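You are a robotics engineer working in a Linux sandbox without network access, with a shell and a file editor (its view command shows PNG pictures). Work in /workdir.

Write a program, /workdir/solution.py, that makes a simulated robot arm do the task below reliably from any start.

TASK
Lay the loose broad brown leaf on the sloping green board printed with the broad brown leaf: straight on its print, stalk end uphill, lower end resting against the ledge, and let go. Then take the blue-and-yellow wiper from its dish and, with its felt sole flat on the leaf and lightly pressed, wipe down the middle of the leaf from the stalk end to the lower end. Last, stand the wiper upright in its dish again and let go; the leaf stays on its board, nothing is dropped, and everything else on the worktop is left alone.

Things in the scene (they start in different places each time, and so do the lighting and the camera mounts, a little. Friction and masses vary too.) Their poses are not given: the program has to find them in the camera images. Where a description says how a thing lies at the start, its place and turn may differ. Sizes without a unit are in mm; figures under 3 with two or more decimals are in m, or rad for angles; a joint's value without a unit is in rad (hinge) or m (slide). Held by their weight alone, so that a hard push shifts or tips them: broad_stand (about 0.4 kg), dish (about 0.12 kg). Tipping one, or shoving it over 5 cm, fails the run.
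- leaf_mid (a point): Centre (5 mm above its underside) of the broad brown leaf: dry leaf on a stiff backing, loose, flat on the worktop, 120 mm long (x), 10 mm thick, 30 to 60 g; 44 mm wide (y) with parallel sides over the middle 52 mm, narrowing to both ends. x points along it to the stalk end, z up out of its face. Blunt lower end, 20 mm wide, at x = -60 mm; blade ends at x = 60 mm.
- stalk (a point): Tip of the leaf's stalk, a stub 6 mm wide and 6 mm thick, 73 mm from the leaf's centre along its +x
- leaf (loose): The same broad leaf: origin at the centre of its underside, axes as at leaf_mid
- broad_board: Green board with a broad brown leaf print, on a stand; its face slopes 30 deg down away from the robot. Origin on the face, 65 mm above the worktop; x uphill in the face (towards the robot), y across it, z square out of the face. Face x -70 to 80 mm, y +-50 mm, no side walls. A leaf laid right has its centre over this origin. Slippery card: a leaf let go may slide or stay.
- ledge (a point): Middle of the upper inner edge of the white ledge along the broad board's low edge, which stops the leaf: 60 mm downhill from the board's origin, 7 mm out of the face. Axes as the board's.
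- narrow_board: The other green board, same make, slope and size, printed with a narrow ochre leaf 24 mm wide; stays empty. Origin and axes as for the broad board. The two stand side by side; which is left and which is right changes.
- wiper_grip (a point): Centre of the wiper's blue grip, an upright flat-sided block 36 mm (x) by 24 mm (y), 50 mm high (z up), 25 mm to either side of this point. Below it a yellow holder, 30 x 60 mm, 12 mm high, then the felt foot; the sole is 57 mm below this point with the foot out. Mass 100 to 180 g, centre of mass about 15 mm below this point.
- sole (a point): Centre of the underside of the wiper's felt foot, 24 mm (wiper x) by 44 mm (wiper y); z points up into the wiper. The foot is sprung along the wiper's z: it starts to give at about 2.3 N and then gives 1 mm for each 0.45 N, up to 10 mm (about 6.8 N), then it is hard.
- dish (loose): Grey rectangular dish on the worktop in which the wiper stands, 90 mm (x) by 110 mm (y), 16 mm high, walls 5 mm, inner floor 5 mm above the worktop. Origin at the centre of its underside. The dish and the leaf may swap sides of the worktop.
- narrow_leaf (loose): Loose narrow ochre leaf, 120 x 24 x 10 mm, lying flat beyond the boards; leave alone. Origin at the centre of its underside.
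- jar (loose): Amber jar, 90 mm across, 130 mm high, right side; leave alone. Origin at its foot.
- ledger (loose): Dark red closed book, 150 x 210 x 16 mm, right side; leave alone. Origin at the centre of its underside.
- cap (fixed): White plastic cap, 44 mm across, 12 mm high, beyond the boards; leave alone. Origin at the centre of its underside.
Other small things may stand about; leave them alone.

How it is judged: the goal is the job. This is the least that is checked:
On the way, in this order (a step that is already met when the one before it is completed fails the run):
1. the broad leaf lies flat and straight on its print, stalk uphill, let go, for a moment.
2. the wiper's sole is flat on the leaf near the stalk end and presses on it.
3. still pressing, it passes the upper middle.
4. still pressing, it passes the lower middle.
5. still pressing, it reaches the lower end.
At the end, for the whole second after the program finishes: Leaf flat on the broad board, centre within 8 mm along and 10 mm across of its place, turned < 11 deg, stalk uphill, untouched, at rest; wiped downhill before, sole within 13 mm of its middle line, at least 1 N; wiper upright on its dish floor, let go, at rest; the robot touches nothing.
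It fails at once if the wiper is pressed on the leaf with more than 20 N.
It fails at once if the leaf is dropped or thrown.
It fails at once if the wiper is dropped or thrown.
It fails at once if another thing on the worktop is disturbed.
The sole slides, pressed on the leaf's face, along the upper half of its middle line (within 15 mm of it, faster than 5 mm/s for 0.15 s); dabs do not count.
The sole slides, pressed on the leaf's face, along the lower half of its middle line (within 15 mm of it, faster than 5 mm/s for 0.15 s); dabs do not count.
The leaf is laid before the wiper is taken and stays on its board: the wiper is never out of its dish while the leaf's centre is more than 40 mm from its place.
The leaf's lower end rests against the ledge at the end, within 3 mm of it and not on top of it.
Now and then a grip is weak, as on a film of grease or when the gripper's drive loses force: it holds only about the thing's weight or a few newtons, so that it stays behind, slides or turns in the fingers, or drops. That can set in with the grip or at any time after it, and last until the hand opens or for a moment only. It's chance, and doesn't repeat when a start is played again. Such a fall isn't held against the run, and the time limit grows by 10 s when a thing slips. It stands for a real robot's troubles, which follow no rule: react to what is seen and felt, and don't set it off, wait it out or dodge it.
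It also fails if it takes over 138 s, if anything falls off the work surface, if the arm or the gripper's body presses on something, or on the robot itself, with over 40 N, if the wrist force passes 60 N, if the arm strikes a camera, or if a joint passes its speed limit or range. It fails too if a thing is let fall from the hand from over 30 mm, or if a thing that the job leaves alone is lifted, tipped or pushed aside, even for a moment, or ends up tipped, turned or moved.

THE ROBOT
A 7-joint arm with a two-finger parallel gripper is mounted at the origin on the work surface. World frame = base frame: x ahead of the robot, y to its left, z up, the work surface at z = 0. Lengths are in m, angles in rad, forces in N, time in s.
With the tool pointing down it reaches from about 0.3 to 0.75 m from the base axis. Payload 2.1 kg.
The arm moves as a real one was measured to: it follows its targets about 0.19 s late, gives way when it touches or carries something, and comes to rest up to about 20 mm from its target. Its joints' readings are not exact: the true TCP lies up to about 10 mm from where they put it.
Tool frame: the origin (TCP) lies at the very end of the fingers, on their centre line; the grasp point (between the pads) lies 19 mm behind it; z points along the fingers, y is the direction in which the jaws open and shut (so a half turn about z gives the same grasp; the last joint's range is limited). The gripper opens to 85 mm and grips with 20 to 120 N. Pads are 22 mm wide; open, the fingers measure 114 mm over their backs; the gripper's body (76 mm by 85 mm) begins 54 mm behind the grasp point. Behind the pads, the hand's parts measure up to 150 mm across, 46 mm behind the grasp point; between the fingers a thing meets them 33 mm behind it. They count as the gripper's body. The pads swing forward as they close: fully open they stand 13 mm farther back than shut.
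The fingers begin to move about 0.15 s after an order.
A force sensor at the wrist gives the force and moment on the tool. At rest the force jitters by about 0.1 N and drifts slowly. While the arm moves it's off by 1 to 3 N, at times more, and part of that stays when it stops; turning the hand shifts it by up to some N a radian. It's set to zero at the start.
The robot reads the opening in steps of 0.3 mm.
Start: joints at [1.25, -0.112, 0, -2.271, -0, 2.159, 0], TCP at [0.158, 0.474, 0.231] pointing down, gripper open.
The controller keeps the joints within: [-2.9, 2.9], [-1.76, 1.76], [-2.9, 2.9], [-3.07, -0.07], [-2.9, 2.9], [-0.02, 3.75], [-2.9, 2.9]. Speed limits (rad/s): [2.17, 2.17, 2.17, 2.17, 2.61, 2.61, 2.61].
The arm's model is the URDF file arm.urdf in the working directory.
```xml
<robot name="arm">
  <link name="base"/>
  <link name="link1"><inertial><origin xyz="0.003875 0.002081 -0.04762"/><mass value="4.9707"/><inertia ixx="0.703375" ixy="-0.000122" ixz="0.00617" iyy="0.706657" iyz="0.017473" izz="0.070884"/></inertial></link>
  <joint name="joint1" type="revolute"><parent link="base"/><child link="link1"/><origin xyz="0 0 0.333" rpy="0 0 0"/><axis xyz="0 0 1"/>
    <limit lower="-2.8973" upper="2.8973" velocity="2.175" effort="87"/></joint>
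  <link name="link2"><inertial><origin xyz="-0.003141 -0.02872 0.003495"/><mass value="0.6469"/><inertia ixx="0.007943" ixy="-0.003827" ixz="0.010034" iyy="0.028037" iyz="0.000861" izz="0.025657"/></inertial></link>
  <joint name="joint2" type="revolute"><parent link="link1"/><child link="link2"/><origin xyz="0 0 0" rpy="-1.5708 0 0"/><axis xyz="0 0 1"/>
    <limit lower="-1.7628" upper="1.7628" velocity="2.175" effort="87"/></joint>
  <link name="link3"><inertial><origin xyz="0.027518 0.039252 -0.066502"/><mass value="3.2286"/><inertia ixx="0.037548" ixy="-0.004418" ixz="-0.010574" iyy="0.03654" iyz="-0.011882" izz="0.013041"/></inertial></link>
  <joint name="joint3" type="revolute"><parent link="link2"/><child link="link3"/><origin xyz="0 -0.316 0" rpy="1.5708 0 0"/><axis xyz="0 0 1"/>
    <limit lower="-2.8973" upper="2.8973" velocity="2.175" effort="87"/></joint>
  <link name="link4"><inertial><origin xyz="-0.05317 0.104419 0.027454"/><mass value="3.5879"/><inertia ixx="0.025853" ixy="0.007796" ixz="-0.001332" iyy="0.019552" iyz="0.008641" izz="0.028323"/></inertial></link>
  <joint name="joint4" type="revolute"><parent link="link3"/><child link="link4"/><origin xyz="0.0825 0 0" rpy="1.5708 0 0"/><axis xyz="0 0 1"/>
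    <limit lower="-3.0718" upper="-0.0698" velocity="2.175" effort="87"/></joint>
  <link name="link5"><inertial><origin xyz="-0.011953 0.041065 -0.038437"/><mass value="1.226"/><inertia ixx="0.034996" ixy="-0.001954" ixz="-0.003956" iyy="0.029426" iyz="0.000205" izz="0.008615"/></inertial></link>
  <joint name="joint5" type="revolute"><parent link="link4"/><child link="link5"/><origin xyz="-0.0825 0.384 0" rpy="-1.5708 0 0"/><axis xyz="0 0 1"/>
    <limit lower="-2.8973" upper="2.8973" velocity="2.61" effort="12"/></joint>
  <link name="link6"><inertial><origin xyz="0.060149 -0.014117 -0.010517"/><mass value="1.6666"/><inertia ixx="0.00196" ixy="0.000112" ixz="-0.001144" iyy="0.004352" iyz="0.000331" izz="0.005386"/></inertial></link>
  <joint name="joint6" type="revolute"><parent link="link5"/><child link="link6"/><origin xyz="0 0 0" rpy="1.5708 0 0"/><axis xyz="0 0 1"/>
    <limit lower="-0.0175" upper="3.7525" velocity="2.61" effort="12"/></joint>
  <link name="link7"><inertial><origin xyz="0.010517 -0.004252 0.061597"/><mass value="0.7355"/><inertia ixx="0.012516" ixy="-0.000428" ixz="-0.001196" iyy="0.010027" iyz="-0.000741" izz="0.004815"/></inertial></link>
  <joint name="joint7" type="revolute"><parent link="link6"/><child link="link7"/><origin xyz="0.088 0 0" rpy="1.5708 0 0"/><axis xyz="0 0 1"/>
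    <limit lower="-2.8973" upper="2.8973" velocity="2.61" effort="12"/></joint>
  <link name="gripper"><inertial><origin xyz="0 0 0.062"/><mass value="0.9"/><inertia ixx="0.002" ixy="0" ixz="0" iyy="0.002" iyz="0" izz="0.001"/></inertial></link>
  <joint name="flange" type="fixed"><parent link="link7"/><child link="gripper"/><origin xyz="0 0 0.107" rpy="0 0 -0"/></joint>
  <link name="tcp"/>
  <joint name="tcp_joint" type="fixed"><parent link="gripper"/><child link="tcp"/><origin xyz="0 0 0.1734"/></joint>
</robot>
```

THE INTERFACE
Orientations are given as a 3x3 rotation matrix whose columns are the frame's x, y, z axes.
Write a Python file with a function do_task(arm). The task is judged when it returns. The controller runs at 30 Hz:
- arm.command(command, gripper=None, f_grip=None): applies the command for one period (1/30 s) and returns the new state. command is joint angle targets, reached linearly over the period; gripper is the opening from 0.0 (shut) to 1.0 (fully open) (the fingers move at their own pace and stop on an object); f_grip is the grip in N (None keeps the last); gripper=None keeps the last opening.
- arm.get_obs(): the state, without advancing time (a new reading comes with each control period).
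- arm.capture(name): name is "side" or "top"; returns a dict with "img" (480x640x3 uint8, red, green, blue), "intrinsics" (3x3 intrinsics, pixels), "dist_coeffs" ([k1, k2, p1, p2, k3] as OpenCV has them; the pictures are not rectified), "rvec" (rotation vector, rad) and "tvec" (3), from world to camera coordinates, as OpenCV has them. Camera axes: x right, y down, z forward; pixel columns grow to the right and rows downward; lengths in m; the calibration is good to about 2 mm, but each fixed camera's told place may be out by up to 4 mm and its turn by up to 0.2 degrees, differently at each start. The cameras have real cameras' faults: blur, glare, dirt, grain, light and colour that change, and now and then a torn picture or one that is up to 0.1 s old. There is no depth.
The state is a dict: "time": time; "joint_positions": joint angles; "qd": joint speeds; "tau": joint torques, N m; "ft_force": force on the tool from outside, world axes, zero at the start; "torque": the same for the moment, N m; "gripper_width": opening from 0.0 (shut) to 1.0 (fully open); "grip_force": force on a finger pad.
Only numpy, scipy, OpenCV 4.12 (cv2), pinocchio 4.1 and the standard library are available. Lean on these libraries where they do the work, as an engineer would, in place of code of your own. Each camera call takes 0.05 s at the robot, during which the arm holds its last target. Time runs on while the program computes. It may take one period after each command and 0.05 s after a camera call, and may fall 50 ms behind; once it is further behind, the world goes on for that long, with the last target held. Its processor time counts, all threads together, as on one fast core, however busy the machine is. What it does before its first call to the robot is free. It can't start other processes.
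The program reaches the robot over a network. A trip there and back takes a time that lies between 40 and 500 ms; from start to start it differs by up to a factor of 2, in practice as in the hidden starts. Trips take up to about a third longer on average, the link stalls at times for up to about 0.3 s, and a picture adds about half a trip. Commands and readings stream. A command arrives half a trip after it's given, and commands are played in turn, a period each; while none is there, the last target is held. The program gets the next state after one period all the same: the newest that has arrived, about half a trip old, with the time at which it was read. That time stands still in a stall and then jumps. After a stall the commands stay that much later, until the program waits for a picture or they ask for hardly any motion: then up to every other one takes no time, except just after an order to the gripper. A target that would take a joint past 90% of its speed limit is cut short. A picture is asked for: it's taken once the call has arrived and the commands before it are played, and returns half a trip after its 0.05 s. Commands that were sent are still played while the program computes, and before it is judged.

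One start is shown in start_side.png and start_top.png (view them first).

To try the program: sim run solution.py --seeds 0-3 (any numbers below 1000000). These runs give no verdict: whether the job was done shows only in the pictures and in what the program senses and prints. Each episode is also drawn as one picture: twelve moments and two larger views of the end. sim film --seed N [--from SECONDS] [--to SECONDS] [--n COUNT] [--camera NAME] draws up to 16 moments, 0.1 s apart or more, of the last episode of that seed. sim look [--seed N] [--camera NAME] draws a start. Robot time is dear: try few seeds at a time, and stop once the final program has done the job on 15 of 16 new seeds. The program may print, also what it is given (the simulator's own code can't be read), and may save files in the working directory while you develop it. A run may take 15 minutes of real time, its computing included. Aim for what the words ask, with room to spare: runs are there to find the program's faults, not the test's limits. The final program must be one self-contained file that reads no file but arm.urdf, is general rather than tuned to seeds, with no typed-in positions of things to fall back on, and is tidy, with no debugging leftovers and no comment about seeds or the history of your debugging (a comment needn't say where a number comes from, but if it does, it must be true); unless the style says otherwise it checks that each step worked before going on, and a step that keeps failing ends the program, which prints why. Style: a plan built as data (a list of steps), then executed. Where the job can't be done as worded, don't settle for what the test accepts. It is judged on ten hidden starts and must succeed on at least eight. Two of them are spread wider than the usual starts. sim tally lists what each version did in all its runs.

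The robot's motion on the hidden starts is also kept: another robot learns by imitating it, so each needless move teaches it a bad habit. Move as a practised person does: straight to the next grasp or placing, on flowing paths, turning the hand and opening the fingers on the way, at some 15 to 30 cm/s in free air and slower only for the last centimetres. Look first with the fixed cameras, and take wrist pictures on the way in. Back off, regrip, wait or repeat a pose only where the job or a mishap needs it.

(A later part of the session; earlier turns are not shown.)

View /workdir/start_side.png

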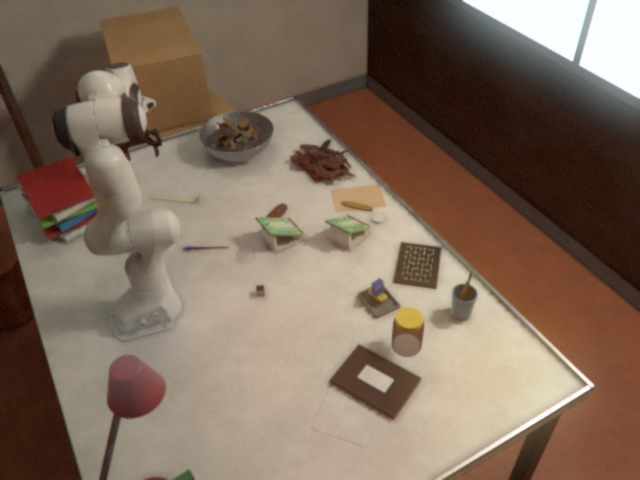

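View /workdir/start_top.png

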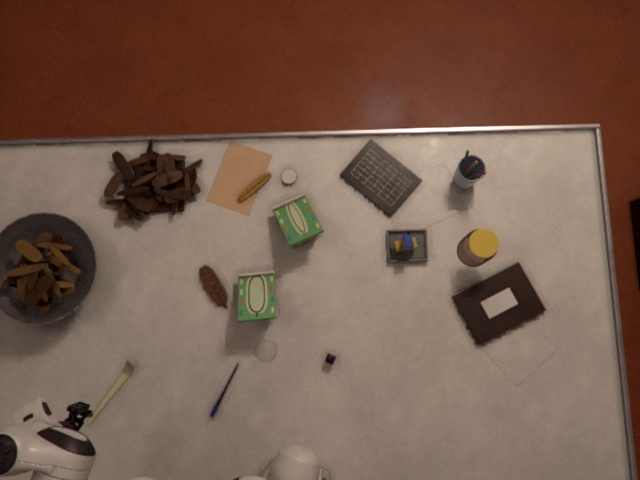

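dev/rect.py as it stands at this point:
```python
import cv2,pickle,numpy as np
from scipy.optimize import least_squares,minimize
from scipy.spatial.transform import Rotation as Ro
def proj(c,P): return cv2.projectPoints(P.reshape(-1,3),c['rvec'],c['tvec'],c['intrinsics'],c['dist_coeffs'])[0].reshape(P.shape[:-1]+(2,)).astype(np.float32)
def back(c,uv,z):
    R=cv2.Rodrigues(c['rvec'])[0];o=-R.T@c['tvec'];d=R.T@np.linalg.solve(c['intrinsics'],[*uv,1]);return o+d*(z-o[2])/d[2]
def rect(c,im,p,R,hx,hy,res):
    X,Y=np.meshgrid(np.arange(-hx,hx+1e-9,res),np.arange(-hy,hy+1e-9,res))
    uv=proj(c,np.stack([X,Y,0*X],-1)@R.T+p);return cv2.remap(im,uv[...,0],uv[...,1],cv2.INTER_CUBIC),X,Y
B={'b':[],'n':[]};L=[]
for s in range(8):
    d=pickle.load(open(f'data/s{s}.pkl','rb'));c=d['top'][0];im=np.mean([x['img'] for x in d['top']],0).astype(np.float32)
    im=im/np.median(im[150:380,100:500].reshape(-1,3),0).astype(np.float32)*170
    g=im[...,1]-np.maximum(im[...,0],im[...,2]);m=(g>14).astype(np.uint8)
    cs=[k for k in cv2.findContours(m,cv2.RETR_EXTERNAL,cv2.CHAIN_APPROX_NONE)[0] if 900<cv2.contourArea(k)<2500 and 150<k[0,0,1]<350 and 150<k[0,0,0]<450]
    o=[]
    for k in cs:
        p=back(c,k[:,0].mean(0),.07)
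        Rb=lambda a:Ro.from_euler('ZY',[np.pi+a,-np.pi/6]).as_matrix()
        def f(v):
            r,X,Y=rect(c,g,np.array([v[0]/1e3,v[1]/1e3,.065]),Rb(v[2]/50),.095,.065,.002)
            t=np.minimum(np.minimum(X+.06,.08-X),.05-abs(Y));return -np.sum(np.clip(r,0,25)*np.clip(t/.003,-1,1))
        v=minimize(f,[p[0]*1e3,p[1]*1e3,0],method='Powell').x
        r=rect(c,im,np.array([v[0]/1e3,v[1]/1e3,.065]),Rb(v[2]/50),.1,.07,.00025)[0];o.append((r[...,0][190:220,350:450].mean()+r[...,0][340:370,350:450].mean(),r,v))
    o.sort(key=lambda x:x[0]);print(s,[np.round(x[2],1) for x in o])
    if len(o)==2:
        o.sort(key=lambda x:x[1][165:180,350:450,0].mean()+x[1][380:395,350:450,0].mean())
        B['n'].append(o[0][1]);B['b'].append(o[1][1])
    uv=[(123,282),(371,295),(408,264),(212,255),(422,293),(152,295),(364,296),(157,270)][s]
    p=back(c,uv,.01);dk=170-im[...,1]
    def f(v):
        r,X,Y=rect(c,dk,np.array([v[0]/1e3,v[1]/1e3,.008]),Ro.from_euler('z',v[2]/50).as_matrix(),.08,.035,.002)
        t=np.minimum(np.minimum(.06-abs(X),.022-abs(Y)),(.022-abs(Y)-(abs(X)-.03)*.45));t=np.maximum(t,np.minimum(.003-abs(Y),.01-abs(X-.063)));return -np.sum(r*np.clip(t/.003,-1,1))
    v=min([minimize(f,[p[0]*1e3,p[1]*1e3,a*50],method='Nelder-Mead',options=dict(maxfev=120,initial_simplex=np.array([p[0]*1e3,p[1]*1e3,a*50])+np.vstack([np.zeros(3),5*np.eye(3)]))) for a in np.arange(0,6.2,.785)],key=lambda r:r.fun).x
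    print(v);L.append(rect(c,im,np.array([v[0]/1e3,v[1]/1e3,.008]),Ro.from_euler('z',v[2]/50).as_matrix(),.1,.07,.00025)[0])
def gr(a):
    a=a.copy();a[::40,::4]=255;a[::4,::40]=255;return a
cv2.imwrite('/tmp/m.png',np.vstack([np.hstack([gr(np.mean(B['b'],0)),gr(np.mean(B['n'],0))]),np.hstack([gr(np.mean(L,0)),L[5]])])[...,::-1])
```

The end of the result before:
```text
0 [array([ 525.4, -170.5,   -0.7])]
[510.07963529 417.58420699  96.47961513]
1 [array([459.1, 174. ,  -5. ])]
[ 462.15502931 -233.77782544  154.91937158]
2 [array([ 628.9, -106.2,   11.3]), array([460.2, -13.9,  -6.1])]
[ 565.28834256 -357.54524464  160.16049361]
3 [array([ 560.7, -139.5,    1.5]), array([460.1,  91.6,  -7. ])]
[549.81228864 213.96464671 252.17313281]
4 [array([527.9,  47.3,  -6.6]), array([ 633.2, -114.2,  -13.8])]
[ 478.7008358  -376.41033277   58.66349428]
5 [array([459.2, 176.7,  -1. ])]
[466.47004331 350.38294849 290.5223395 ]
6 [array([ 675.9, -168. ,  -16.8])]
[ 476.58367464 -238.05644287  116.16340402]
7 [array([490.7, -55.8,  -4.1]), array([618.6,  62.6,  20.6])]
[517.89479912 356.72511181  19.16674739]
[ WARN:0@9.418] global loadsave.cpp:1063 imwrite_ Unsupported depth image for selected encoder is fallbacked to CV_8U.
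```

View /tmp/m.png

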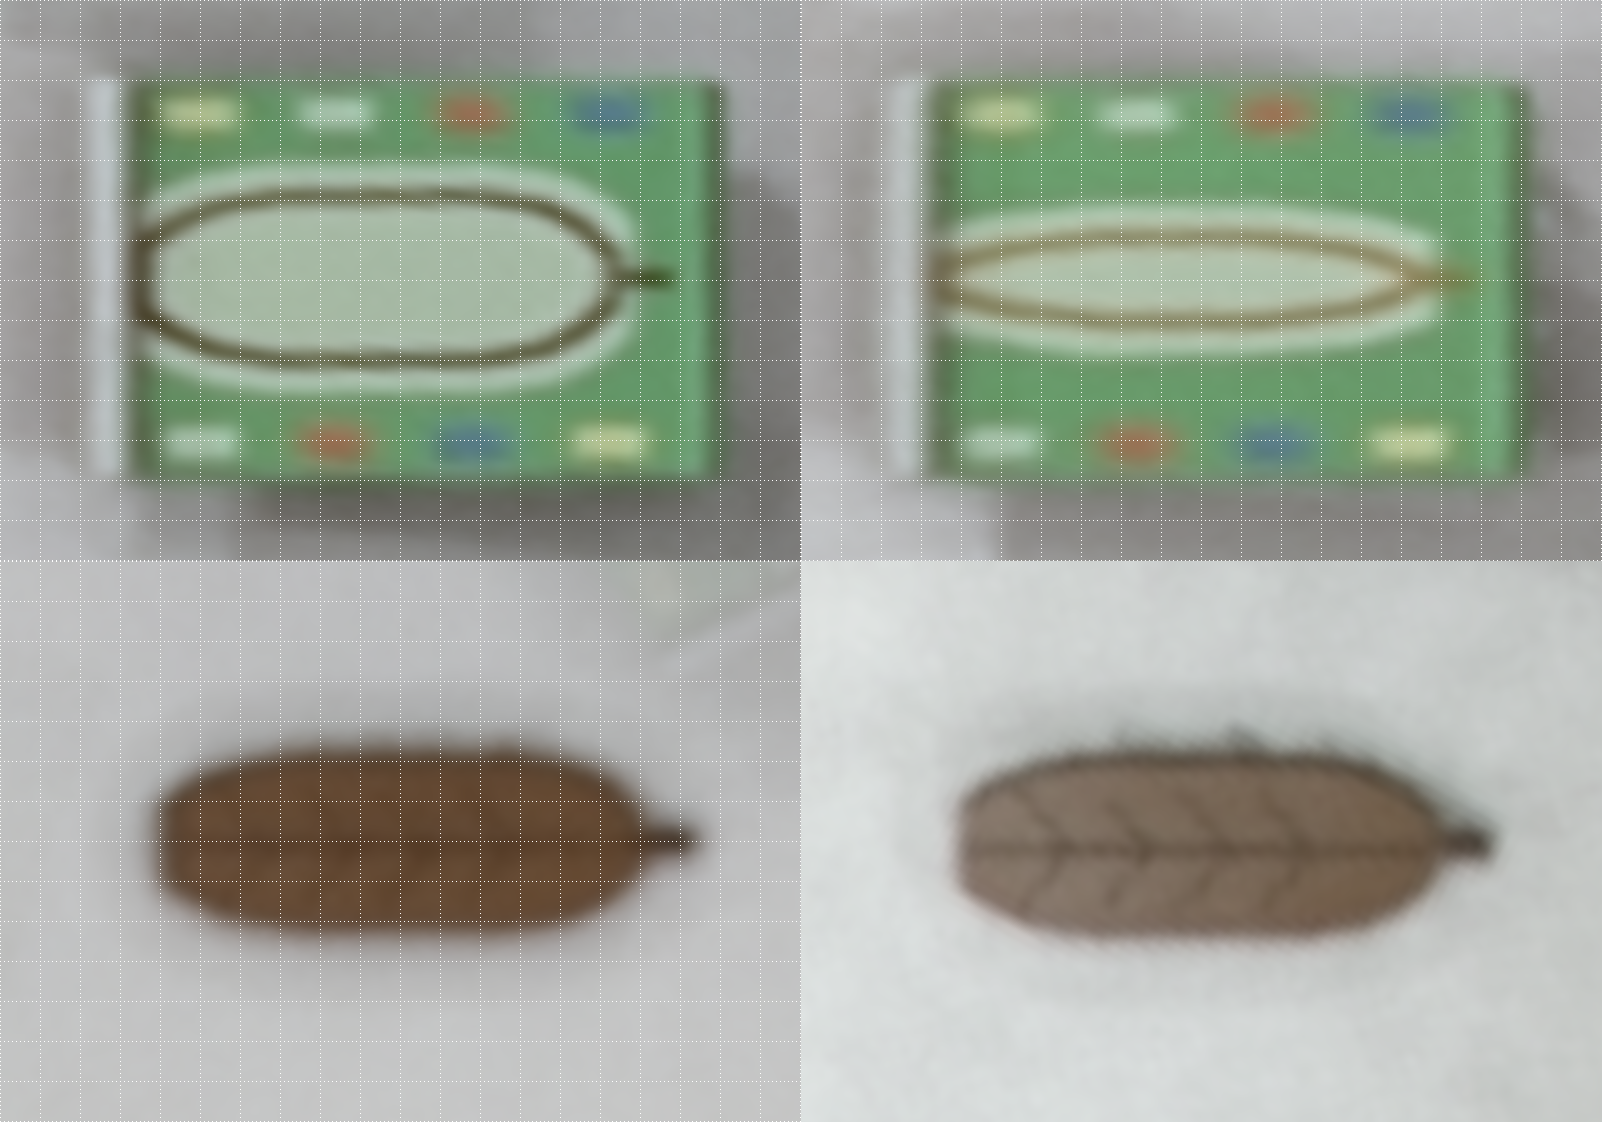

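```bash
cd /workdir; cat > dev/p1_head.py <<'E'
"""Lay the broad leaf on its board, wipe it down, and stand the wiper back in its dish.

The job is the list PLAN at the end of this file. Things are located by fitting drawn models
to the camera pictures; heights and the ledge are found by touch.
"""
import os
from collections import deque, namedtuple
from dataclasses import dataclass, replace

import cv2
import numpy as np
import pinocchio as pin
from scipy.interpolate import BSpline
from scipy.ndimage import uniform_filter1d
from scipy.optimize import least_squares
from scipy.spatial.transform import Rotation

cv2.setNumThreads(1)

MM = 1e-3
DT = 1 / 30
UP = np.array([0.0, 0.0, 1.0])


class StepFailed(Exception):
    """A step did not have its intended effect."""


def pose(xyz=(0, 0, 0), yaw=0.0, pitch=0.0, roll=0.0):
    turn = Rotation.from_euler("ZYX", [yaw, pitch, roll]).as_matrix()
    return pin.SE3(turn, np.array(xyz, float))


def shifted(frame, offset):
    """The frame moved by an offset given in world axes."""
    return pin.SE3(frame.rotation, frame.translation + offset)


def apply(frame, points):
    return points @ frame.rotation.T + frame.translation


def heading(frame):
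    """Yaw of a frame, taken from its y axis so that pitch does not affect it."""
    return np.arctan2(-frame.rotation[0, 1], frame.rotation[1, 1])


E
cat > dev/p2_shapes.py <<'E'
# ---------------------------------------------------------------------------------------------
# Shapes. A model is a list of (colour name, corners of a convex solid), drawn first to last.
# Sizes are written in mm.
# ---------------------------------------------------------------------------------------------

def box(x0, x1, y0, y1, z0, z1):
    return MM * np.array([(x, y, z) for x in (x0, x1) for y in (y0, y1) for z in (z0, z1)], float)


def slab(half_outline, z0=0, z1=0):
    """An outline, mirrored about the x axis and extruded."""
    return MM * np.array([(x, side * y, z) for x, y in half_outline
                          for side in (1, -1) for z in {z0, z1}], float)


def board_model(half_outline):
    def grown(by):
        return [(x * (1 + by / 90), y + by) for x, y in half_outline]

    model = [("edge", box(-70, 80, -50, 50, -6, 0)), ("green", box(-70, 80, -50, 50, 0, 0)),
             ("pale", slab(grown(6.5))), ("ink", slab(half_outline)), ("pale", slab(grown(-3))),
             ("ink", box(60, 73, -1.5, 1.5, 0, 0))]
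    for y, colours in ((-41, ("yellow", "pale", "red", "blue")), (41, ("pale", "red", "blue", "yellow"))):
        model += [(c, box(x - 9, x + 9, y - 3.5, y + 3.5, 0, 0)) for x, c in zip((-46, -12, 22, 56), colours)]
    return model + [("ledge side", box(-68, -60, -50, 50, 0, 7)), ("ledge", box(-68, -60, -50, 50, 7, 7))]


BROAD_OUTLINE = [(-60, 10), (-52, 15.5), (-40, 20), (-26, 22), (26, 22), (40, 19), (52, 12.5), (60, 4)]
NARROW_OUTLINE = [(-60, 4), (-40, 9.5), (-15, 12), (15, 12), (40, 9), (60, 3)]
BROAD_BOARD = board_model(BROAD_OUTLINE)
NARROW_BOARD = board_model(NARROW_OUTLINE)
LEAF = [("leaf", box(58, 73, -3, 3, 0, 6)), ("leaf", slab(BROAD_OUTLINE, 0, 10))]
DISH = [("rim", box(-45, 45, -55, 55, 0, 16)), ("floor", box(-40, 40, -50, 50, 16, 16))]
# The wiper's origin is the centre of its sole.
WIPER = [("felt", box(-12, 12, -22, 22, 0, 20)),
         ("holder side", box(-15, 15, -30, 30, 20, 32)), ("holder", box(-15, 15, -30, 30, 32, 32)),
         ("grip side", box(-18, 18, -12, 12, 32, 82)), ("grip", box(-18, 18, -12, 12, 82, 82))]

SLOPE = np.radians(30)
BOARD_HEIGHT = 65 * MM
LEAF_WIDTH, LEAF_THICKNESS = 44 * MM, 10 * MM
GRIP_WIDTH, GRIP_HEIGHT = 24 * MM, 57 * MM
DISH_FLOOR = 5 * MM
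FULL_OPENING = 85 * MM
PAD_SETBACK = 19 * MM


def placed(model, frame):
    return [(colour, apply(frame, corners)) for colour, corners in model]


E
cat > dev/p3_vision.py <<'E'
# ---------------------------------------------------------------------------------------------
# Vision
# ---------------------------------------------------------------------------------------------

# Brightness (given little weight, because of shadows), red-green and yellow-blue.
CHANNELS = np.array([[0.13, 0.13, 0.13], [1.0, -1.0, 0.0], [0.4, 0.4, -0.8]], np.float32)
MAP_CELL = 3 * MM
MAP_X = np.arange(0.12, 0.90, MAP_CELL)
MAP_Y = np.arange(-0.75, 0.75, MAP_CELL)
REACH = (0.25, 0.80)

Fit = namedtuple("Fit", "values pose misfit colours")


class View:
    """One picture, balanced so that the worktop is grey, with its camera."""

    def __init__(self, shot, shift=np.zeros(3)):
        self.matrix = np.asarray(shot["intrinsics"], float)
        self.distortion = np.asarray(shot["dist_coeffs"], float)
        self.rvec = np.asarray(shot["rvec"], float).ravel()
        self.turn = cv2.Rodrigues(self.rvec)[0]
        self.tvec = np.asarray(shot["tvec"], float).ravel() - self.turn @ shift
        self.eye = -self.turn.T @ self.tvec
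        image = shot["img"].astype(np.float32)
        worktop = np.median(self.ground_map(image, 0.0)[20:200:4, 100:400:4].reshape(-1, 3), axis=0)
        self.image = cv2.transform(image, CHANNELS * (170 / worktop))

    def project(self, points):
        return cv2.projectPoints(points, self.rvec, self.tvec, self.matrix, self.distortion)[0][:, 0]

    def ground_map(self, image, height):
        """The picture laid out on a level plane; rows follow MAP_X and columns MAP_Y."""
        corner = self.turn @ [MAP_X[0], MAP_Y[0], height] + self.tvec
        warp = self.matrix @ np.c_[self.turn[:, 1] * MAP_CELL, self.turn[:, 0] * MAP_CELL, corner]
        return cv2.warpPerspective(image, warp, (len(MAP_Y), len(MAP_X)), borderMode=cv2.BORDER_REPLICATE,
                                   flags=cv2.INTER_LINEAR | cv2.WARP_INVERSE_MAP)

    def search(self, feature, height, corners, yaws, count):
        """The best places (x, y, yaw) within reach for a patch of this outline in a feature image."""
        ground = self.ground_map(feature, height)
        half = int(np.abs(corners[:, :2]).max() / MAP_CELL) + 7
        scores = []
        for yaw in yaws:
            outline = apply(pose(yaw=yaw), corners)[:, 1::-1] / MAP_CELL + half
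            template = np.zeros((2 * half + 1,) * 2, np.float32)
            cv2.fillConvexPoly(template, cv2.convexHull(np.round(outline).astype(np.int32)), 1.0)
            surround = cv2.dilate(template, np.ones((9, 9))) - template
            contrast = template / template.sum() - surround / surround.sum()
            scores.append(cv2.filter2D(ground, -1, contrast))
        best = np.max(scores, axis=0)
        radius = np.hypot(MAP_X[:, None], MAP_Y)
        best[(radius < REACH[0]) | (radius > REACH[1])] = 0
        places = []
        for _ in range(count):
            row, column = np.unravel_index(best.argmax(), best.shape)
            places.append((MAP_X[row], MAP_Y[column], yaws[np.argmax([s[row, column] for s in scores])]))
            cv2.circle(best, (int(column), int(row)), half * 2 // 3, 0.0, -1)
        return places


class Patch:
    """The part of a view around a model, in which drawings of the model are compared with it."""

    def __init__(self, view, model, margin=5, backdrop=None):
        self.view = view
        pixels = view.project(np.vstack([corners for _, corners in model]))
        low = np.clip(pixels.min(0) - margin, 0, np.array(view.image.shape[1::-1]) - 8).astype(int)
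        high = np.clip(pixels.max(0) + margin + 1, low + 8, view.image.shape[1::-1]).astype(int)
        window = np.s_[low[1]:high[1], low[0]:high[0]]
        self.shape = view.image[window].shape[:2]
        self.seen = view.image[window].reshape(-1, 3)
        rows, columns = np.mgrid[window]
        self.grid = np.float32([columns.ravel(), rows.ravel(), np.ones(rows.size)])
        self.backdrop = self.grid - np.float32([[columns.mean()], [rows.mean()], [0]])
        self.plain = np.sum(self.seen.var(0)) * len(self.seen)
        if backdrop is not None:
            self.backdrop = np.vstack([self.backdrop, backdrop.image[window].reshape(-1, 3).T])

    def cover(self, pixels):
        """The share of each pixel that lies inside the hull of these points."""
        hull = cv2.convexHull(pixels.astype(np.float32))[:, 0]
        edges = np.roll(hull, -1, axis=0) - hull
        inward = edges[:, ::-1] * np.float32([-1, 1]) / (np.hypot(*edges.T)[:, None] + 1e-9)
        lines = np.column_stack([inward, 0.5 - (inward * hull).sum(1)])
        return np.clip((lines @ self.grid).min(0), 0, 1)

    def compare(self, model):
        """What is left of the picture after the drawing is taken away, and the colours that fit best."""
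        pixels = self.view.project(np.vstack([corners for _, corners in model]))
        ends = np.cumsum([len(corners) for _, corners in model])
        layers, free = {}, np.ones(len(self.seen), np.float32)
        for (colour, _), part in zip(model[::-1], np.split(pixels, ends[:-1])[::-1]):
            share = free * self.cover(part)
            layers[colour] = layers.get(colour, 0) + share
            free = free - share
        soft = [cv2.GaussianBlur(layer.reshape(self.shape), (5, 5), 0.8).ravel() for layer in layers.values()]
        basis = np.vstack([soft, self.backdrop * (1 - np.sum(soft, axis=0))]).astype(float)
        colours = np.linalg.solve(basis @ basis.T + 0.01 * np.eye(len(basis)), basis @ self.seen)
        return (self.seen - basis.T @ colours).ravel(), dict(zip(layers, colours))


def fit(patches, draw, start, spread, rounds=10):
    """Adjust the values (m or rad) given to draw() until its model matches the patches.

    draw(values) returns (pose, model); spread is how far each value is expected to be from start.
    """
    start, spread = np.array(start, float), np.array(spread, float)

    def residuals(steps):
        model = draw(start + steps * spread)[1]
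        return np.concatenate([patch.compare(model)[0] for patch in patches] + [10 * steps])

    def slopes(steps):
        here = residuals(steps)
        return np.column_stack([(residuals(steps + 0.03 * axis) - here) / 0.03 for axis in np.eye(len(steps))])

    result = least_squares(residuals, 1e-3 + 0 * start, slopes, method="lm", x_scale=1.0,
                           max_nfev=rounds, ftol=2e-3, xtol=1e-3)
    values = start + result.x * spread
    frame, model = draw(values)
    misfit = 2 * result.cost / sum(patch.plain for patch in patches)
    return Fit(values, frame, misfit, patches[0].compare(model)[1])


def fit_standing(views, model, start, height, pitch=0.0, under=(), rounds=10):
    """Fit (x, y, yaw) of a thing whose height and slope are known."""
    def draw(values):
        frame = pose([values[0], values[1], height], values[2], pitch)
        return frame, [*under, *placed(model, frame)]

    patches = [Patch(view, draw(start)[1]) for view in views]
    return fit(patches, draw, start, [10 * MM, 10 * MM, 0.2], rounds)


def find_boards(top):
    """The fits of the broad and of the narrow board."""
    green = np.clip(np.minimum(-top.image[..., 1], top.image[..., 2]), 0, 12)
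    places = top.search(green, BOARD_HEIGHT, box(-54, 66, -50, 50, 0, 0), np.pi + np.linspace(-0.6, 0.6, 7), 2)
    fits = [[fit_standing([top], model, place, BOARD_HEIGHT, -SLOPE) for model in (BROAD_BOARD, NARROW_BOARD)]
            for place in places]
    pairs = [(fits[0][0], fits[1][1]), (fits[1][0], fits[0][1])]
    return min(pairs, key=lambda pair: pair[0].misfit * pair[1].misfit)


def find_leaf(top):
    """The fit of the broad leaf lying on the worktop."""
    brightness, red = top.image[..., 0], top.image[..., 1]
    ambient = cv2.medianBlur(np.uint8(np.clip(2 * brightness, 2, 255)), 61) / np.float32(2)
    brown = np.clip(1 - brightness / ambient, 0, 0.3) / 0.3 * np.clip(red / 12, 0, 1)
    places = top.search(brown, LEAF_THICKNESS, LEAF[1][1], np.arange(12) * np.pi / 12, 3)
    fits = [fit_standing([top], LEAF, (x, y, yaw + flip), 0.0) for x, y, yaw in places for flip in (0, np.pi)]
    return sorted(fits, key=lambda found: found.misfit)


def find_wiper(top):
    """The fits of the dish and of the wiper standing in it."""
    blue = np.clip(-top.image[..., 2] - 0.5 * np.abs(top.image[..., 1]), 0, 40)
    places = top.search(blue, 80 * MM, WIPER[-1][1], np.arange(6) * np.pi / 6, 3)
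    yaws = np.arange(-6, 6) * np.pi / 12
    out = []
    for x, y, _ in places:
        patch = Patch(top, placed(DISH, pose([x, y, 0], 0.8)))
        def left(yaw):
            return np.sum(patch.compare(placed(DISH, pose([x, y, 0], yaw)) + placed(WIPER, pose([x, y, DISH_FLOOR], yaw)))[0] ** 2)
        yaw = min(yaws, key=left)
        def draw(v):
            frame = pose([v[0], v[1], DISH_FLOOR], v[2])
            return frame, placed(DISH, pose([v[3], v[4], 0], v[5])) + placed(WIPER, frame)
        out.append(fit([patch], draw, [x, y, yaw] * 2, [10 * MM, 10 * MM, 0.2] * 2))
    return out


E
cat > dev/tv.py <<'E'
import pickle,time,sys,glob
exec(''.join(open(f'/workdir/dev/{n}.py').read() for n in ('p1_head','p2_shapes','p3_vision')))
np.set_printoptions(precision=1,suppress=True,linewidth=200)
def shots():
    for s in range(8):
        d=pickle.load(open(f'data/s{s}.pkl','rb'));yield s,d['top'][0],d['side'][0]
    for s in range(100,124):
        yield s,dict(d['top'][0],img=cv2.imread(f'data/top_{s}.png')[...,::-1]),None
def outline(im,v,model,k=1,col=(255,255,0),o=(0,0)):
    for _,c in model: cv2.polylines(im,[np.int32(cv2.convexHull(np.float32((v.project(c)-o+.5)*k-.5))*16)],True,col,1,cv2.LINE_AA,4)
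f=lambda r:f'{r.values*np.resize([1e3,1e3,57.3],len(r.values))} {r.misfit:.3f}'
if __name__=='__main__':
  ims=[]
  for s,t,sd in shots():
    t0=time.process_time();top=View(t);b,n=find_boards(top);t1=time.process_time();L=find_leaf(top);t2=time.process_time();W=find_wiper(top);t3=time.process_time()
    print(s,'B',f(b),'N',f(n),'L',f(L[0]),np.array([l.misfit*100 for l in L]),L[0].colours['leaf'],'t %.2f %.2f %.2f'%(t1-t0,t2-t1,t3-t2))
    print('    W',f(W[0]),[(round(w.misfit,2),w.colours['grip'][2].round().item(),w.colours['holder'][2].round().item()) for w in W])
    if sd:
        v=View(sd);print('    side',f(fit_standing([v],BROAD_BOARD,b.values,BOARD_HEIGHT,-SLOPE)),f(fit_standing([v],NARROW_BOARD,n.values,BOARD_HEIGHT,-SLOPE)),f(fit_standing([v],LEAF,L[0].values,0)),f(fit_standing([v],WIPER,W[0].values[:3],DISH_FLOOR,under=placed(DISH,pose([*W[0].values[3:5],0],W[0].values[5])))))
    row=[]
    for m in (placed(BROAD_BOARD,b.pose)[:6],placed(LEAF,L[0].pose),placed(WIPER,W[0].pose)+placed(DISH,pose([*W[0].values[3:5],0],W[0].values[5]))):
        c=top.project(m[1][1]).mean(0).astype(int)-32;im=cv2.resize(t['img'][c[1]:c[1]+64,c[0]:c[0]+64],None,fx=3,fy=3,interpolation=cv2.INTER_CUBIC);outline(im,top,m,3,o=c);row.append(im)
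    ims.append(np.hstack(row))
  ims+=[ims[0]*0]
  cv2.imwrite('/tmp/m.png',np.vstack([np.hstack(ims[i:i+3]) for i in range(0,33,3)])[...,::-1])
E
OMP_NUM_THREADS=1 python3 dev/tv.py
```

View /tmp/m.png

```text
0 B [580.7 -17.4 171.7] 0.173 N [ 529.  -169.9  179.6] 0.088 L [510.3 420.3 290.4] 0.106 [10.6 11.1 37.6 39.8 40.7 43.1] [33.2 25.2 24.7] t 0.21 0.13 0.21
    W [ 531.6 -366.2   17.2  536.6 -369.    36.4] 0.156 [(np.float64(0.16), -63.0, 58.0), (np.float64(0.24), -22.0, 2.0), (np.float64(0.4), -27.0, 15.0)]
    side [572.9 -21.1 172.1] 0.283 [ 521.7 -173.6  179. ] 0.461 [502.2 417.6 290. ] 0.168 [ 524.4 -369.9   15.4] 0.257
1 B [600.6 -34.2 187.9] 0.113 N [461.3 174.7 174.3] 0.142 L [ 460.8 -233.8  178. ] 0.055 [ 5.5  9.4 17.7 18.6 37.6 38.4] [17.8 17.3 15.9] t 0.18 0.13 0.20
    W [457.7 393.6 -28.4 460.7 396.2 -33.3] 0.093 [(np.float64(0.09), -44.0, 43.0), (np.float64(0.5), -6.0, 6.0), (np.float64(0.22), -27.0, 4.0)]
    side [602.7 -49.1 188.8] 0.171 [463.9 158.6 172.4] 0.475 [ 462.9 -247.6  177.2] 0.034 [464.5 396.9 -19.3] 0.238
2 B [463.  -13.9 173.1] 0.111 N [ 631.8 -105.5  192.7] 0.114 L [ 564.9 -357.4  184.2] 0.078 [ 7.8 10.5 26.3 29.3 40.8 41.6] [14.9 25.2 26.7] t 0.17 0.13 0.23
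    W [545.8 382.4  25.8 539.1 377.7  26.5] 0.259 [(np.float64(0.26), -54.0, 50.0), (np.float64(0.52), -20.0, 1.0), (np.float64(0.47), -14.0, 11.0)]
    side [461.7 -11.9 172.4] 0.285 [ 629.4 -101.2  192.9] 0.294 [ 564.7 -352.7  183.3] 0.069 [542.9 389.   28.3] 0.229
3 B [ 563.4 -139.2  181.4] 0.086 N [461.3  91.6 172.3] 0.142 L [551.4 214.2 289. ] 0.101 [10.1 10.6 15.8 16.2 48.2 52.6] [32.4 32.  39.2] t 0.18 0.13 0.23
    W [ 486.7 -309.8  -41.1  478.7 -314.3  -29.1] 0.200 [(np.float64(0.2), -56.0, 55.0), (np.float64(0.53), -25.0, -2.0), (np.float64(0.26), -56.0, 55.0)]
    side [ 561.1 -145.1  181.4] 0.267 [461.3  84.1 172.4] 0.432 [549.9 207.1 290.3] 0.171 [ 486.8 -311.8  -38.7] 0.350
4 B [533.1  47.3 172.7] 0.167 N [ 637.9 -114.8  164.7] 0.142 L [ 479.2 -375.4   66.8] 0.055 [ 5.5  8.3 19.2 23.  43.7 45.4] [27.  32.7 37.2] t 0.21 0.14 0.24
    W [569.5 224.2  38.7 559.3 224.   34.6] 0.113 [(np.float64(0.11), -40.0, 46.0), (np.float64(0.26), -9.0, -5.0), (np.float64(0.12), -40.0, 46.0)]
    side [529.4  50.1 172.7] 0.493 [ 635.  -112.4  165. ] 0.424 [ 478.4 -374.1   68.5] 0.040 [566.3 229.4  29.8] 0.353
5 B [ 512.5 -181.4  176.2] 0.116 N [461.5 177.3 179.2] 0.124 L [468.2 351.  333.1] 0.058 [ 5.8  9.7 19.  23.  39.3 44. ] [36.2 17.1 18.2] t 0.18 0.12 0.22
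    W [ 603.1 -333.6    1.7  603.8 -340.4   -1. ] 0.174 [(np.float64(0.17), -57.0, 49.0), (np.float64(0.46), -15.0, -1.0), (np.float64(0.64), -6.0, -38.0)]
    side [ 513.9 -180.7  176.3] 0.232 [461.8 179.4 177.1] 0.581 [467.9 356.  333.5] 0.199 [ 603.6 -333.1    1.7] 0.362
6 B [420.3 125.  178.1] 0.122 N [ 680.1 -169.1  160.4] 0.199 L [ 475.1 -236.6  132.7] 0.051 [ 5.1  8.  35.1 36.  38.3 42.9] [21.8 26.1 24. ] t 0.16 0.14 0.23
    W [450.7 277.8 -18.7 458.  269.1 -24.9] 0.104 [(np.float64(0.1), -54.0, 68.0), (np.float64(0.4), -33.0, -21.0), (np.float64(0.22), -46.0, 62.0)]
    side [427.8 127.4 177.4] 0.531 [ 684.2 -166.3  159.9] 0.319 [ 479.3 -232.4  131.8] 0.025 [459.7 283.8 -23.1] 0.231
7 B [493.6 -55.7 175.3] 0.169 N [620.9  63.6 203.7] 0.144 L [519.9 358.5  21.5] 0.035 [ 3.5  6.4 24.1 24.2 46.1 49.5] [20.2 26.9 27. ] t 0.17 0.12 0.24
    W [ 508.8 -307.    39.7  502.  -314.7   46.3] 0.101 [(np.float64(0.1), -64.0, 62.0), (np.float64(0.54), -20.0, 0.0), (np.float64(0.11), -64.0, 62.0)]
    side [490.  -53.6 175.3] 0.496 [617.9  65.3 203.5] 0.500 [516.3 361.9  21.7] 0.027 [ 505.3 -305.    42.4] 0.101
100 B [576.2  32.5 175.6] 0.160 N [ 620.9 -154.7  173.6] 0.112 L [484.  333.5  40.2] 0.053 [ 5.3  8.8 36.3 38.1 44.3 48.1] [20.7 28.  26.9] t 0.19 0.13 0.22
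    W [ 417.8 -223.2   43.1  420.1 -226.9   31.1] 0.125 [(np.float64(0.12), -57.0, 52.0), (np.float64(0.31), -30.0, -3.0), (np.float64(0.1), -57.0, 51.0)]
101 B [ 595.6 -154.6  182.1] 0.128 N [605.1 196.7 186.7] 0.118 L [ 381.  -403.8   61.8] 0.065 [ 6.5 13.3 33.1 35.9 53.3 55.8] [32.6 25.5 22.5] t 0.17 0.13 0.24
    W [398.1 375.9  -1.7 408.3 374.3 -16.5] 0.105 [(np.float64(0.11), -69.0, 62.0), (np.float64(0.32), -19.0, 1.0), (np.float64(0.1), -69.0, 62.0)]
102 B [515.7 208.5 179.7] 0.106 N [575.6 -18.  178.6] 0.088 L [ 431.1 -333.8  139. ] 0.040 [ 4.   6.7 15.5 16.2 49.5 54.2] [26.6 19.4 17.9] t 0.22 0.14 0.18
    W [467.6 423.9 -29.8 469.7 423.  -29.2] 0.216 [(np.float64(0.22), -55.0, 63.0), (np.float64(0.56), -19.0, 0.0), (np.float64(0.35), -10.0, -30.0)]
103 B [516.4 -79.7 189. ] 0.127 N [566.6  64.7 165.4] 0.114 L [409.2 451.9 258.8] 0.060 [ 6.   9.2 38.7 40.8 44.8 45.3] [23.8 36.9 33.8] t 0.22 0.15 0.23
    W [ 443.9 -244.4  -51.   453.1 -234.3  -21.8] 0.155 [(np.float64(0.16), -39.0, 51.0), (np.float64(0.25), -23.0, 33.0), (np.float64(0.44), -9.0, -1.0)]
104 B [503.   87.4 175.3] 0.217 N [562.3 -62.3 162.8] 0.158 L [511.4 281.9 149.1] 0.037 [ 3.7  7.2 15.6 16.8 30.9 38.5] [15.  30.3 26.4] t 0.19 0.12 0.23
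    W [ 526.6 -242.6   12.2  536.1 -242.7   10.3] 0.100 [(np.float64(0.1), -60.0, 60.0), (np.float64(0.54), -16.0, 0.0), (np.float64(0.13), -59.0, 58.0)]
105 B [595.1 113.8 181.1] 0.116 N [ 618.3 -188.8  157.7] 0.121 L [ 443.2 -410.6   71.1] 0.053 [ 5.3  9.1 26.7 30.7 38.  44.5] [21.7 20.3 18.9] t 0.17 0.13 0.25
    W [480.  303.9  13.4 476.9 301.6   7.7] 0.112 [(np.float64(0.11), -50.0, 58.0), (np.float64(0.53), -15.0, 0.0), (np.float64(0.3), -48.0, 54.0)]
106 B [470.7  21.4 182.6] 0.258 N [494.3 167.6 210.5] 0.204 L [ 525.7 -245.5   46.8] 0.032 [ 3.2  6.3 19.5 19.9 47.5 52.1] [19.6 27.7 24.4] t 0.20 0.13 0.21
    W [410.5 308.    9.8 412.6 305.   24.3] 0.127 [(np.float64(0.13), -51.0, 41.0), (np.float64(0.56), -22.0, 0.0), (np.float64(0.46), -16.0, -19.0)]
107 B [550.2  83.5 186.2] 0.144 N [591.9 -64.5 179.8] 0.107 L [511.3 285.6  61.8] 0.032 [ 3.2  6.1 44.5 45.2 45.9 47.7] [12.9 20.1 18.6] t 0.21 0.13 0.22
    W [ 580.8 -352.5   -1.1  590.2 -345.8    4. ] 0.104 [(np.float64(0.1), -62.0, 67.0), (np.float64(0.39), -22.0, -0.0), (np.float64(0.1), -62.0, 66.0)]
108 B [585.7  41.8 177.7] 0.118 N [ 489.6 -186.6  191.3] 0.108 L [503.8 237.1 324.2] 0.049 [ 4.9  8.2 40.6 45.8 46.7 52.1] [24.2 23.8 23.7] t 0.17 0.12 0.21
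    W [ 547.6 -375.5   -0.7  551.2 -377.6    8.7] 0.128 [(np.float64(0.13), -68.0, 63.0), (np.float64(0.54), -21.0, 1.0), (np.float64(0.4), -6.0, -41.0)]
109 B [619.4  16.8 178.3] 0.128 N [429.5 160.6 202.4] 0.118 L [529.  455.9 132.3] 0.033 [ 3.3  7.  50.7 53.1 53.4 54.5] [15.5 23.5 20.1] t 0.17 0.12 0.20
    W [ 399.5 -233.9   49.9  407.6 -223.3   48.9] 0.078 [(np.float64(0.08), -60.0, 73.0), (np.float64(0.27), -33.0, 44.0), (np.float64(0.53), -0.0, -35.0)]
110 B [609.6 -12.4 182. ] 0.118 N [657.8 132.  202.5] 0.236 L [395.3 260.6 303.2] 0.021 [ 2.1  4.9 33.9 37.1 58.3 68.4] [18.4 36.6 28.1] t 0.13 0.13 0.21
    W [ 549.9 -398.8    1.5  543.5 -398.1   -5.6] 0.236 [(np.float64(0.24), -52.0, 46.0), (np.float64(0.63), -13.0, -2.0), (np.float64(0.17), -52.0, 46.0)]
111 B [566.6 166.3 186. ] 0.200 N [515.3   1.7 196. ] 0.143 L [ 506.9 -290.    62.8] 0.032 [ 3.2  6.6 17.5 18.8 42.  46.5] [22.3 29.6 30.5] t 0.19 0.14 0.24
    W [382.3 380.8  25.2 383.8 382.5  15.9] 0.109 [(np.float64(0.11), -59.0, 67.0), (np.float64(0.43), -16.0, 2.0), (np.float64(0.18), -45.0, 57.0)]
112 B [495.3 146.9 172.9] 0.186 N [536.3 -18.4 176.9] 0.067 L [594.2 254.9 277.1] 0.141 [14.1 16.6 40.5 42.  46.8 52.7] [25.3 35.3 28.8] t 0.22 0.15 0.23
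    W [ 553.5 -281.3  -15.2  556.2 -281.7  -20.2] 0.142 [(np.float64(0.14), -57.0, 63.0), (np.float64(0.53), -19.0, 0.0), (np.float64(0.15), -58.0, 62.0)]
113 B [601.7 138.5 183.7] 0.127 N [418.9   4.8 167.7] 0.142 L [ 544.2 -312.6  205.3] 0.033 [ 3.3  6.1 28.6 32.9 43.4 46. ] [24.3 25.  22. ] t 0.20 0.14 0.22
    W [439.3 251.3  28.6 435.2 253.7  19. ] 0.098 [(np.float64(0.1), -39.0, 48.0), (np.float64(0.3), -24.0, 0.0), (np.float64(0.11), -39.0, 48.0)]
114 B [ 494.8 -183.8  184.5] 0.114 N [554.8  48.7 168.7] 0.104 L [ 468.7 -414.2  178.1] 0.066 [ 6.6  9.5 38.8 45.7 48.5 52.6] [12.7 30.  29.2] t 0.19 0.12 0.22
    W [451.9 291.1 -47.3 449.7 287.9 -62.8] 0.234 [(np.float64(0.23), -68.0, 55.0), (np.float64(0.57), -12.0, -3.0), (np.float64(0.32), -45.0, -14.0)]
115 B [605.1 -14.9 188.3] 0.166 N [669.  221.8 191.5] 0.188 L [ 479.3 -363.7  224. ] 0.084 [ 8.4 11.  31.5 31.9 39.4 51.9] [22.6 22.8 17.4] t 0.22 0.12 0.25
    W [582.7 410.4  28.2 576.6 401.6  34.2] 0.109 [(np.float64(0.11), -74.0, 56.0), (np.float64(0.11), -74.0, 55.0), (np.float64(0.57), -18.0, 4.0)]
116 B [463.9  -6.7 191.3] 0.148 N [637.4 -97.9 171. ] 0.126 L [ 615.9 -302.7  126.2] 0.096 [ 9.6 12.9 27.7 28.2 36.3 43.8] [38.8  7.3  1.9] t 0.18 0.14 0.23
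    W [375.4 305.7  47.8 377.4 300.2  40.7] 0.092 [(np.float64(0.09), -59.0, 28.0), (np.float64(0.09), -59.0, 28.0), (np.float64(0.27), -24.0, 1.0)]
117 B [460.1 132.5 179.8] 0.103 N [ 470.1 -101.3  178.7] 0.082 L [544.4 420.4 220.3] 0.098 [ 9.8 12.7 26.6 28.6 51.8 56.2] [17.5 19.9 21.4] t 0.21 0.14 0.23
    W [ 466.6 -333.4   22.   466.8 -328.7   12.5] 0.185 [(np.float64(0.19), -69.0, 56.0), (np.float64(0.65), -18.0, -5.0), (np.float64(0.38), -43.0, 32.0)]
118 B [516.   -2.1 178.6] 0.141 N [591.6 199.5 191.9] 0.147 L [ 495.1 -449.5   98.8] 0.035 [ 3.5  6.5 22.1 22.7 31.2 37.6] [25.7 22.4 17.6] t 0.16 0.14 0.21
    W [455.1 177.1  27.5 447.7 173.   20.5] 0.281 [(np.float64(0.28), -61.0, 28.0), (np.float64(0.28), -19.0, 0.0), (np.float64(0.43), -38.0, -38.0)]
119 B [574.1  -1.4 175.7] 0.168 N [ 574.5 -150.5  166.1] 0.140 L [ 431.6 -254.4   14.2] 0.039 [ 3.9  7.  18.8 18.8 48.4 48.9] [25.6 21.3 18.8] t 0.20 0.14 0.24
    W [552.6 234.   30.  554.  241.9  39.5] 0.248 [(np.float64(0.25), -60.0, 59.0), (np.float64(0.19), -61.0, 59.0), (np.float64(0.35), -14.0, 1.0)]
120 B [539.3  41.6 185.6] 0.157 N [ 431.3 -132.1  155.7] 0.230 L [ 571.  -199.6  246.2] 0.058 [ 5.8  9.1 32.4 34.4 46.6 47.3] [28.1 17.2 14.5] t 0.21 0.13 0.22
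    W [472.6 288.  -25.6 486.3 294.3 -16.2] 0.092 [(np.float64(0.09), -62.0, 63.0), (np.float64(0.38), -11.0, 2.0), (np.float64(0.23), -59.0, 60.0)]
121 B [592.3   5.7 184.2] 0.107 N [ 416.2 -165.5  179.2] 0.075 L [ 438.9 -346.4  132.2] 0.097 [ 9.7 12.1 26.5 31.9 37.5 41.7] [16.1 24.5 22. ] t 0.18 0.12 0.20
    W [383.  331.   35.2 385.1 332.2  31. ] 0.133 [(np.float64(0.13), -63.0, 70.0), (np.float64(0.56), -19.0, 1.0), (np.float64(0.22), -63.0, 69.0)]
122 B [462.  131.3 178.4] 0.112 N [475.5  -9.1 173.4] 0.153 L [ 480.6 -370.6  296.4] 0.097 [ 9.7  9.9 38.1 45.6 54.7 56.5] [16.3 24.2 24.4] t 0.18 0.13 0.23
    W [455.7 302.   15.9 449.6 306.8  12.6] 0.114 [(np.float64(0.11), -74.0, 63.0), (np.float64(0.53), -22.0, 1.0), (np.float64(0.31), -69.0, 52.0)]
123 B [ 436.3 -119.9  176.5] 0.097 N [437.6  89.6 178.7] 0.075 L [ 402.7 -328.    16.9] 0.041 [ 4.1  7.1 29.  30.8 48.6 49.8] [19.3 24.4 24.3] t 0.19 0.13 0.21
    W [486.3 348.3  20.7 491.5 346.2  26.3] 0.140 [(np.float64(0.14), -68.0, 76.0), (np.float64(0.41), -5.0, -48.0), (np.float64(0.26), -65.0, 68.0)]
```

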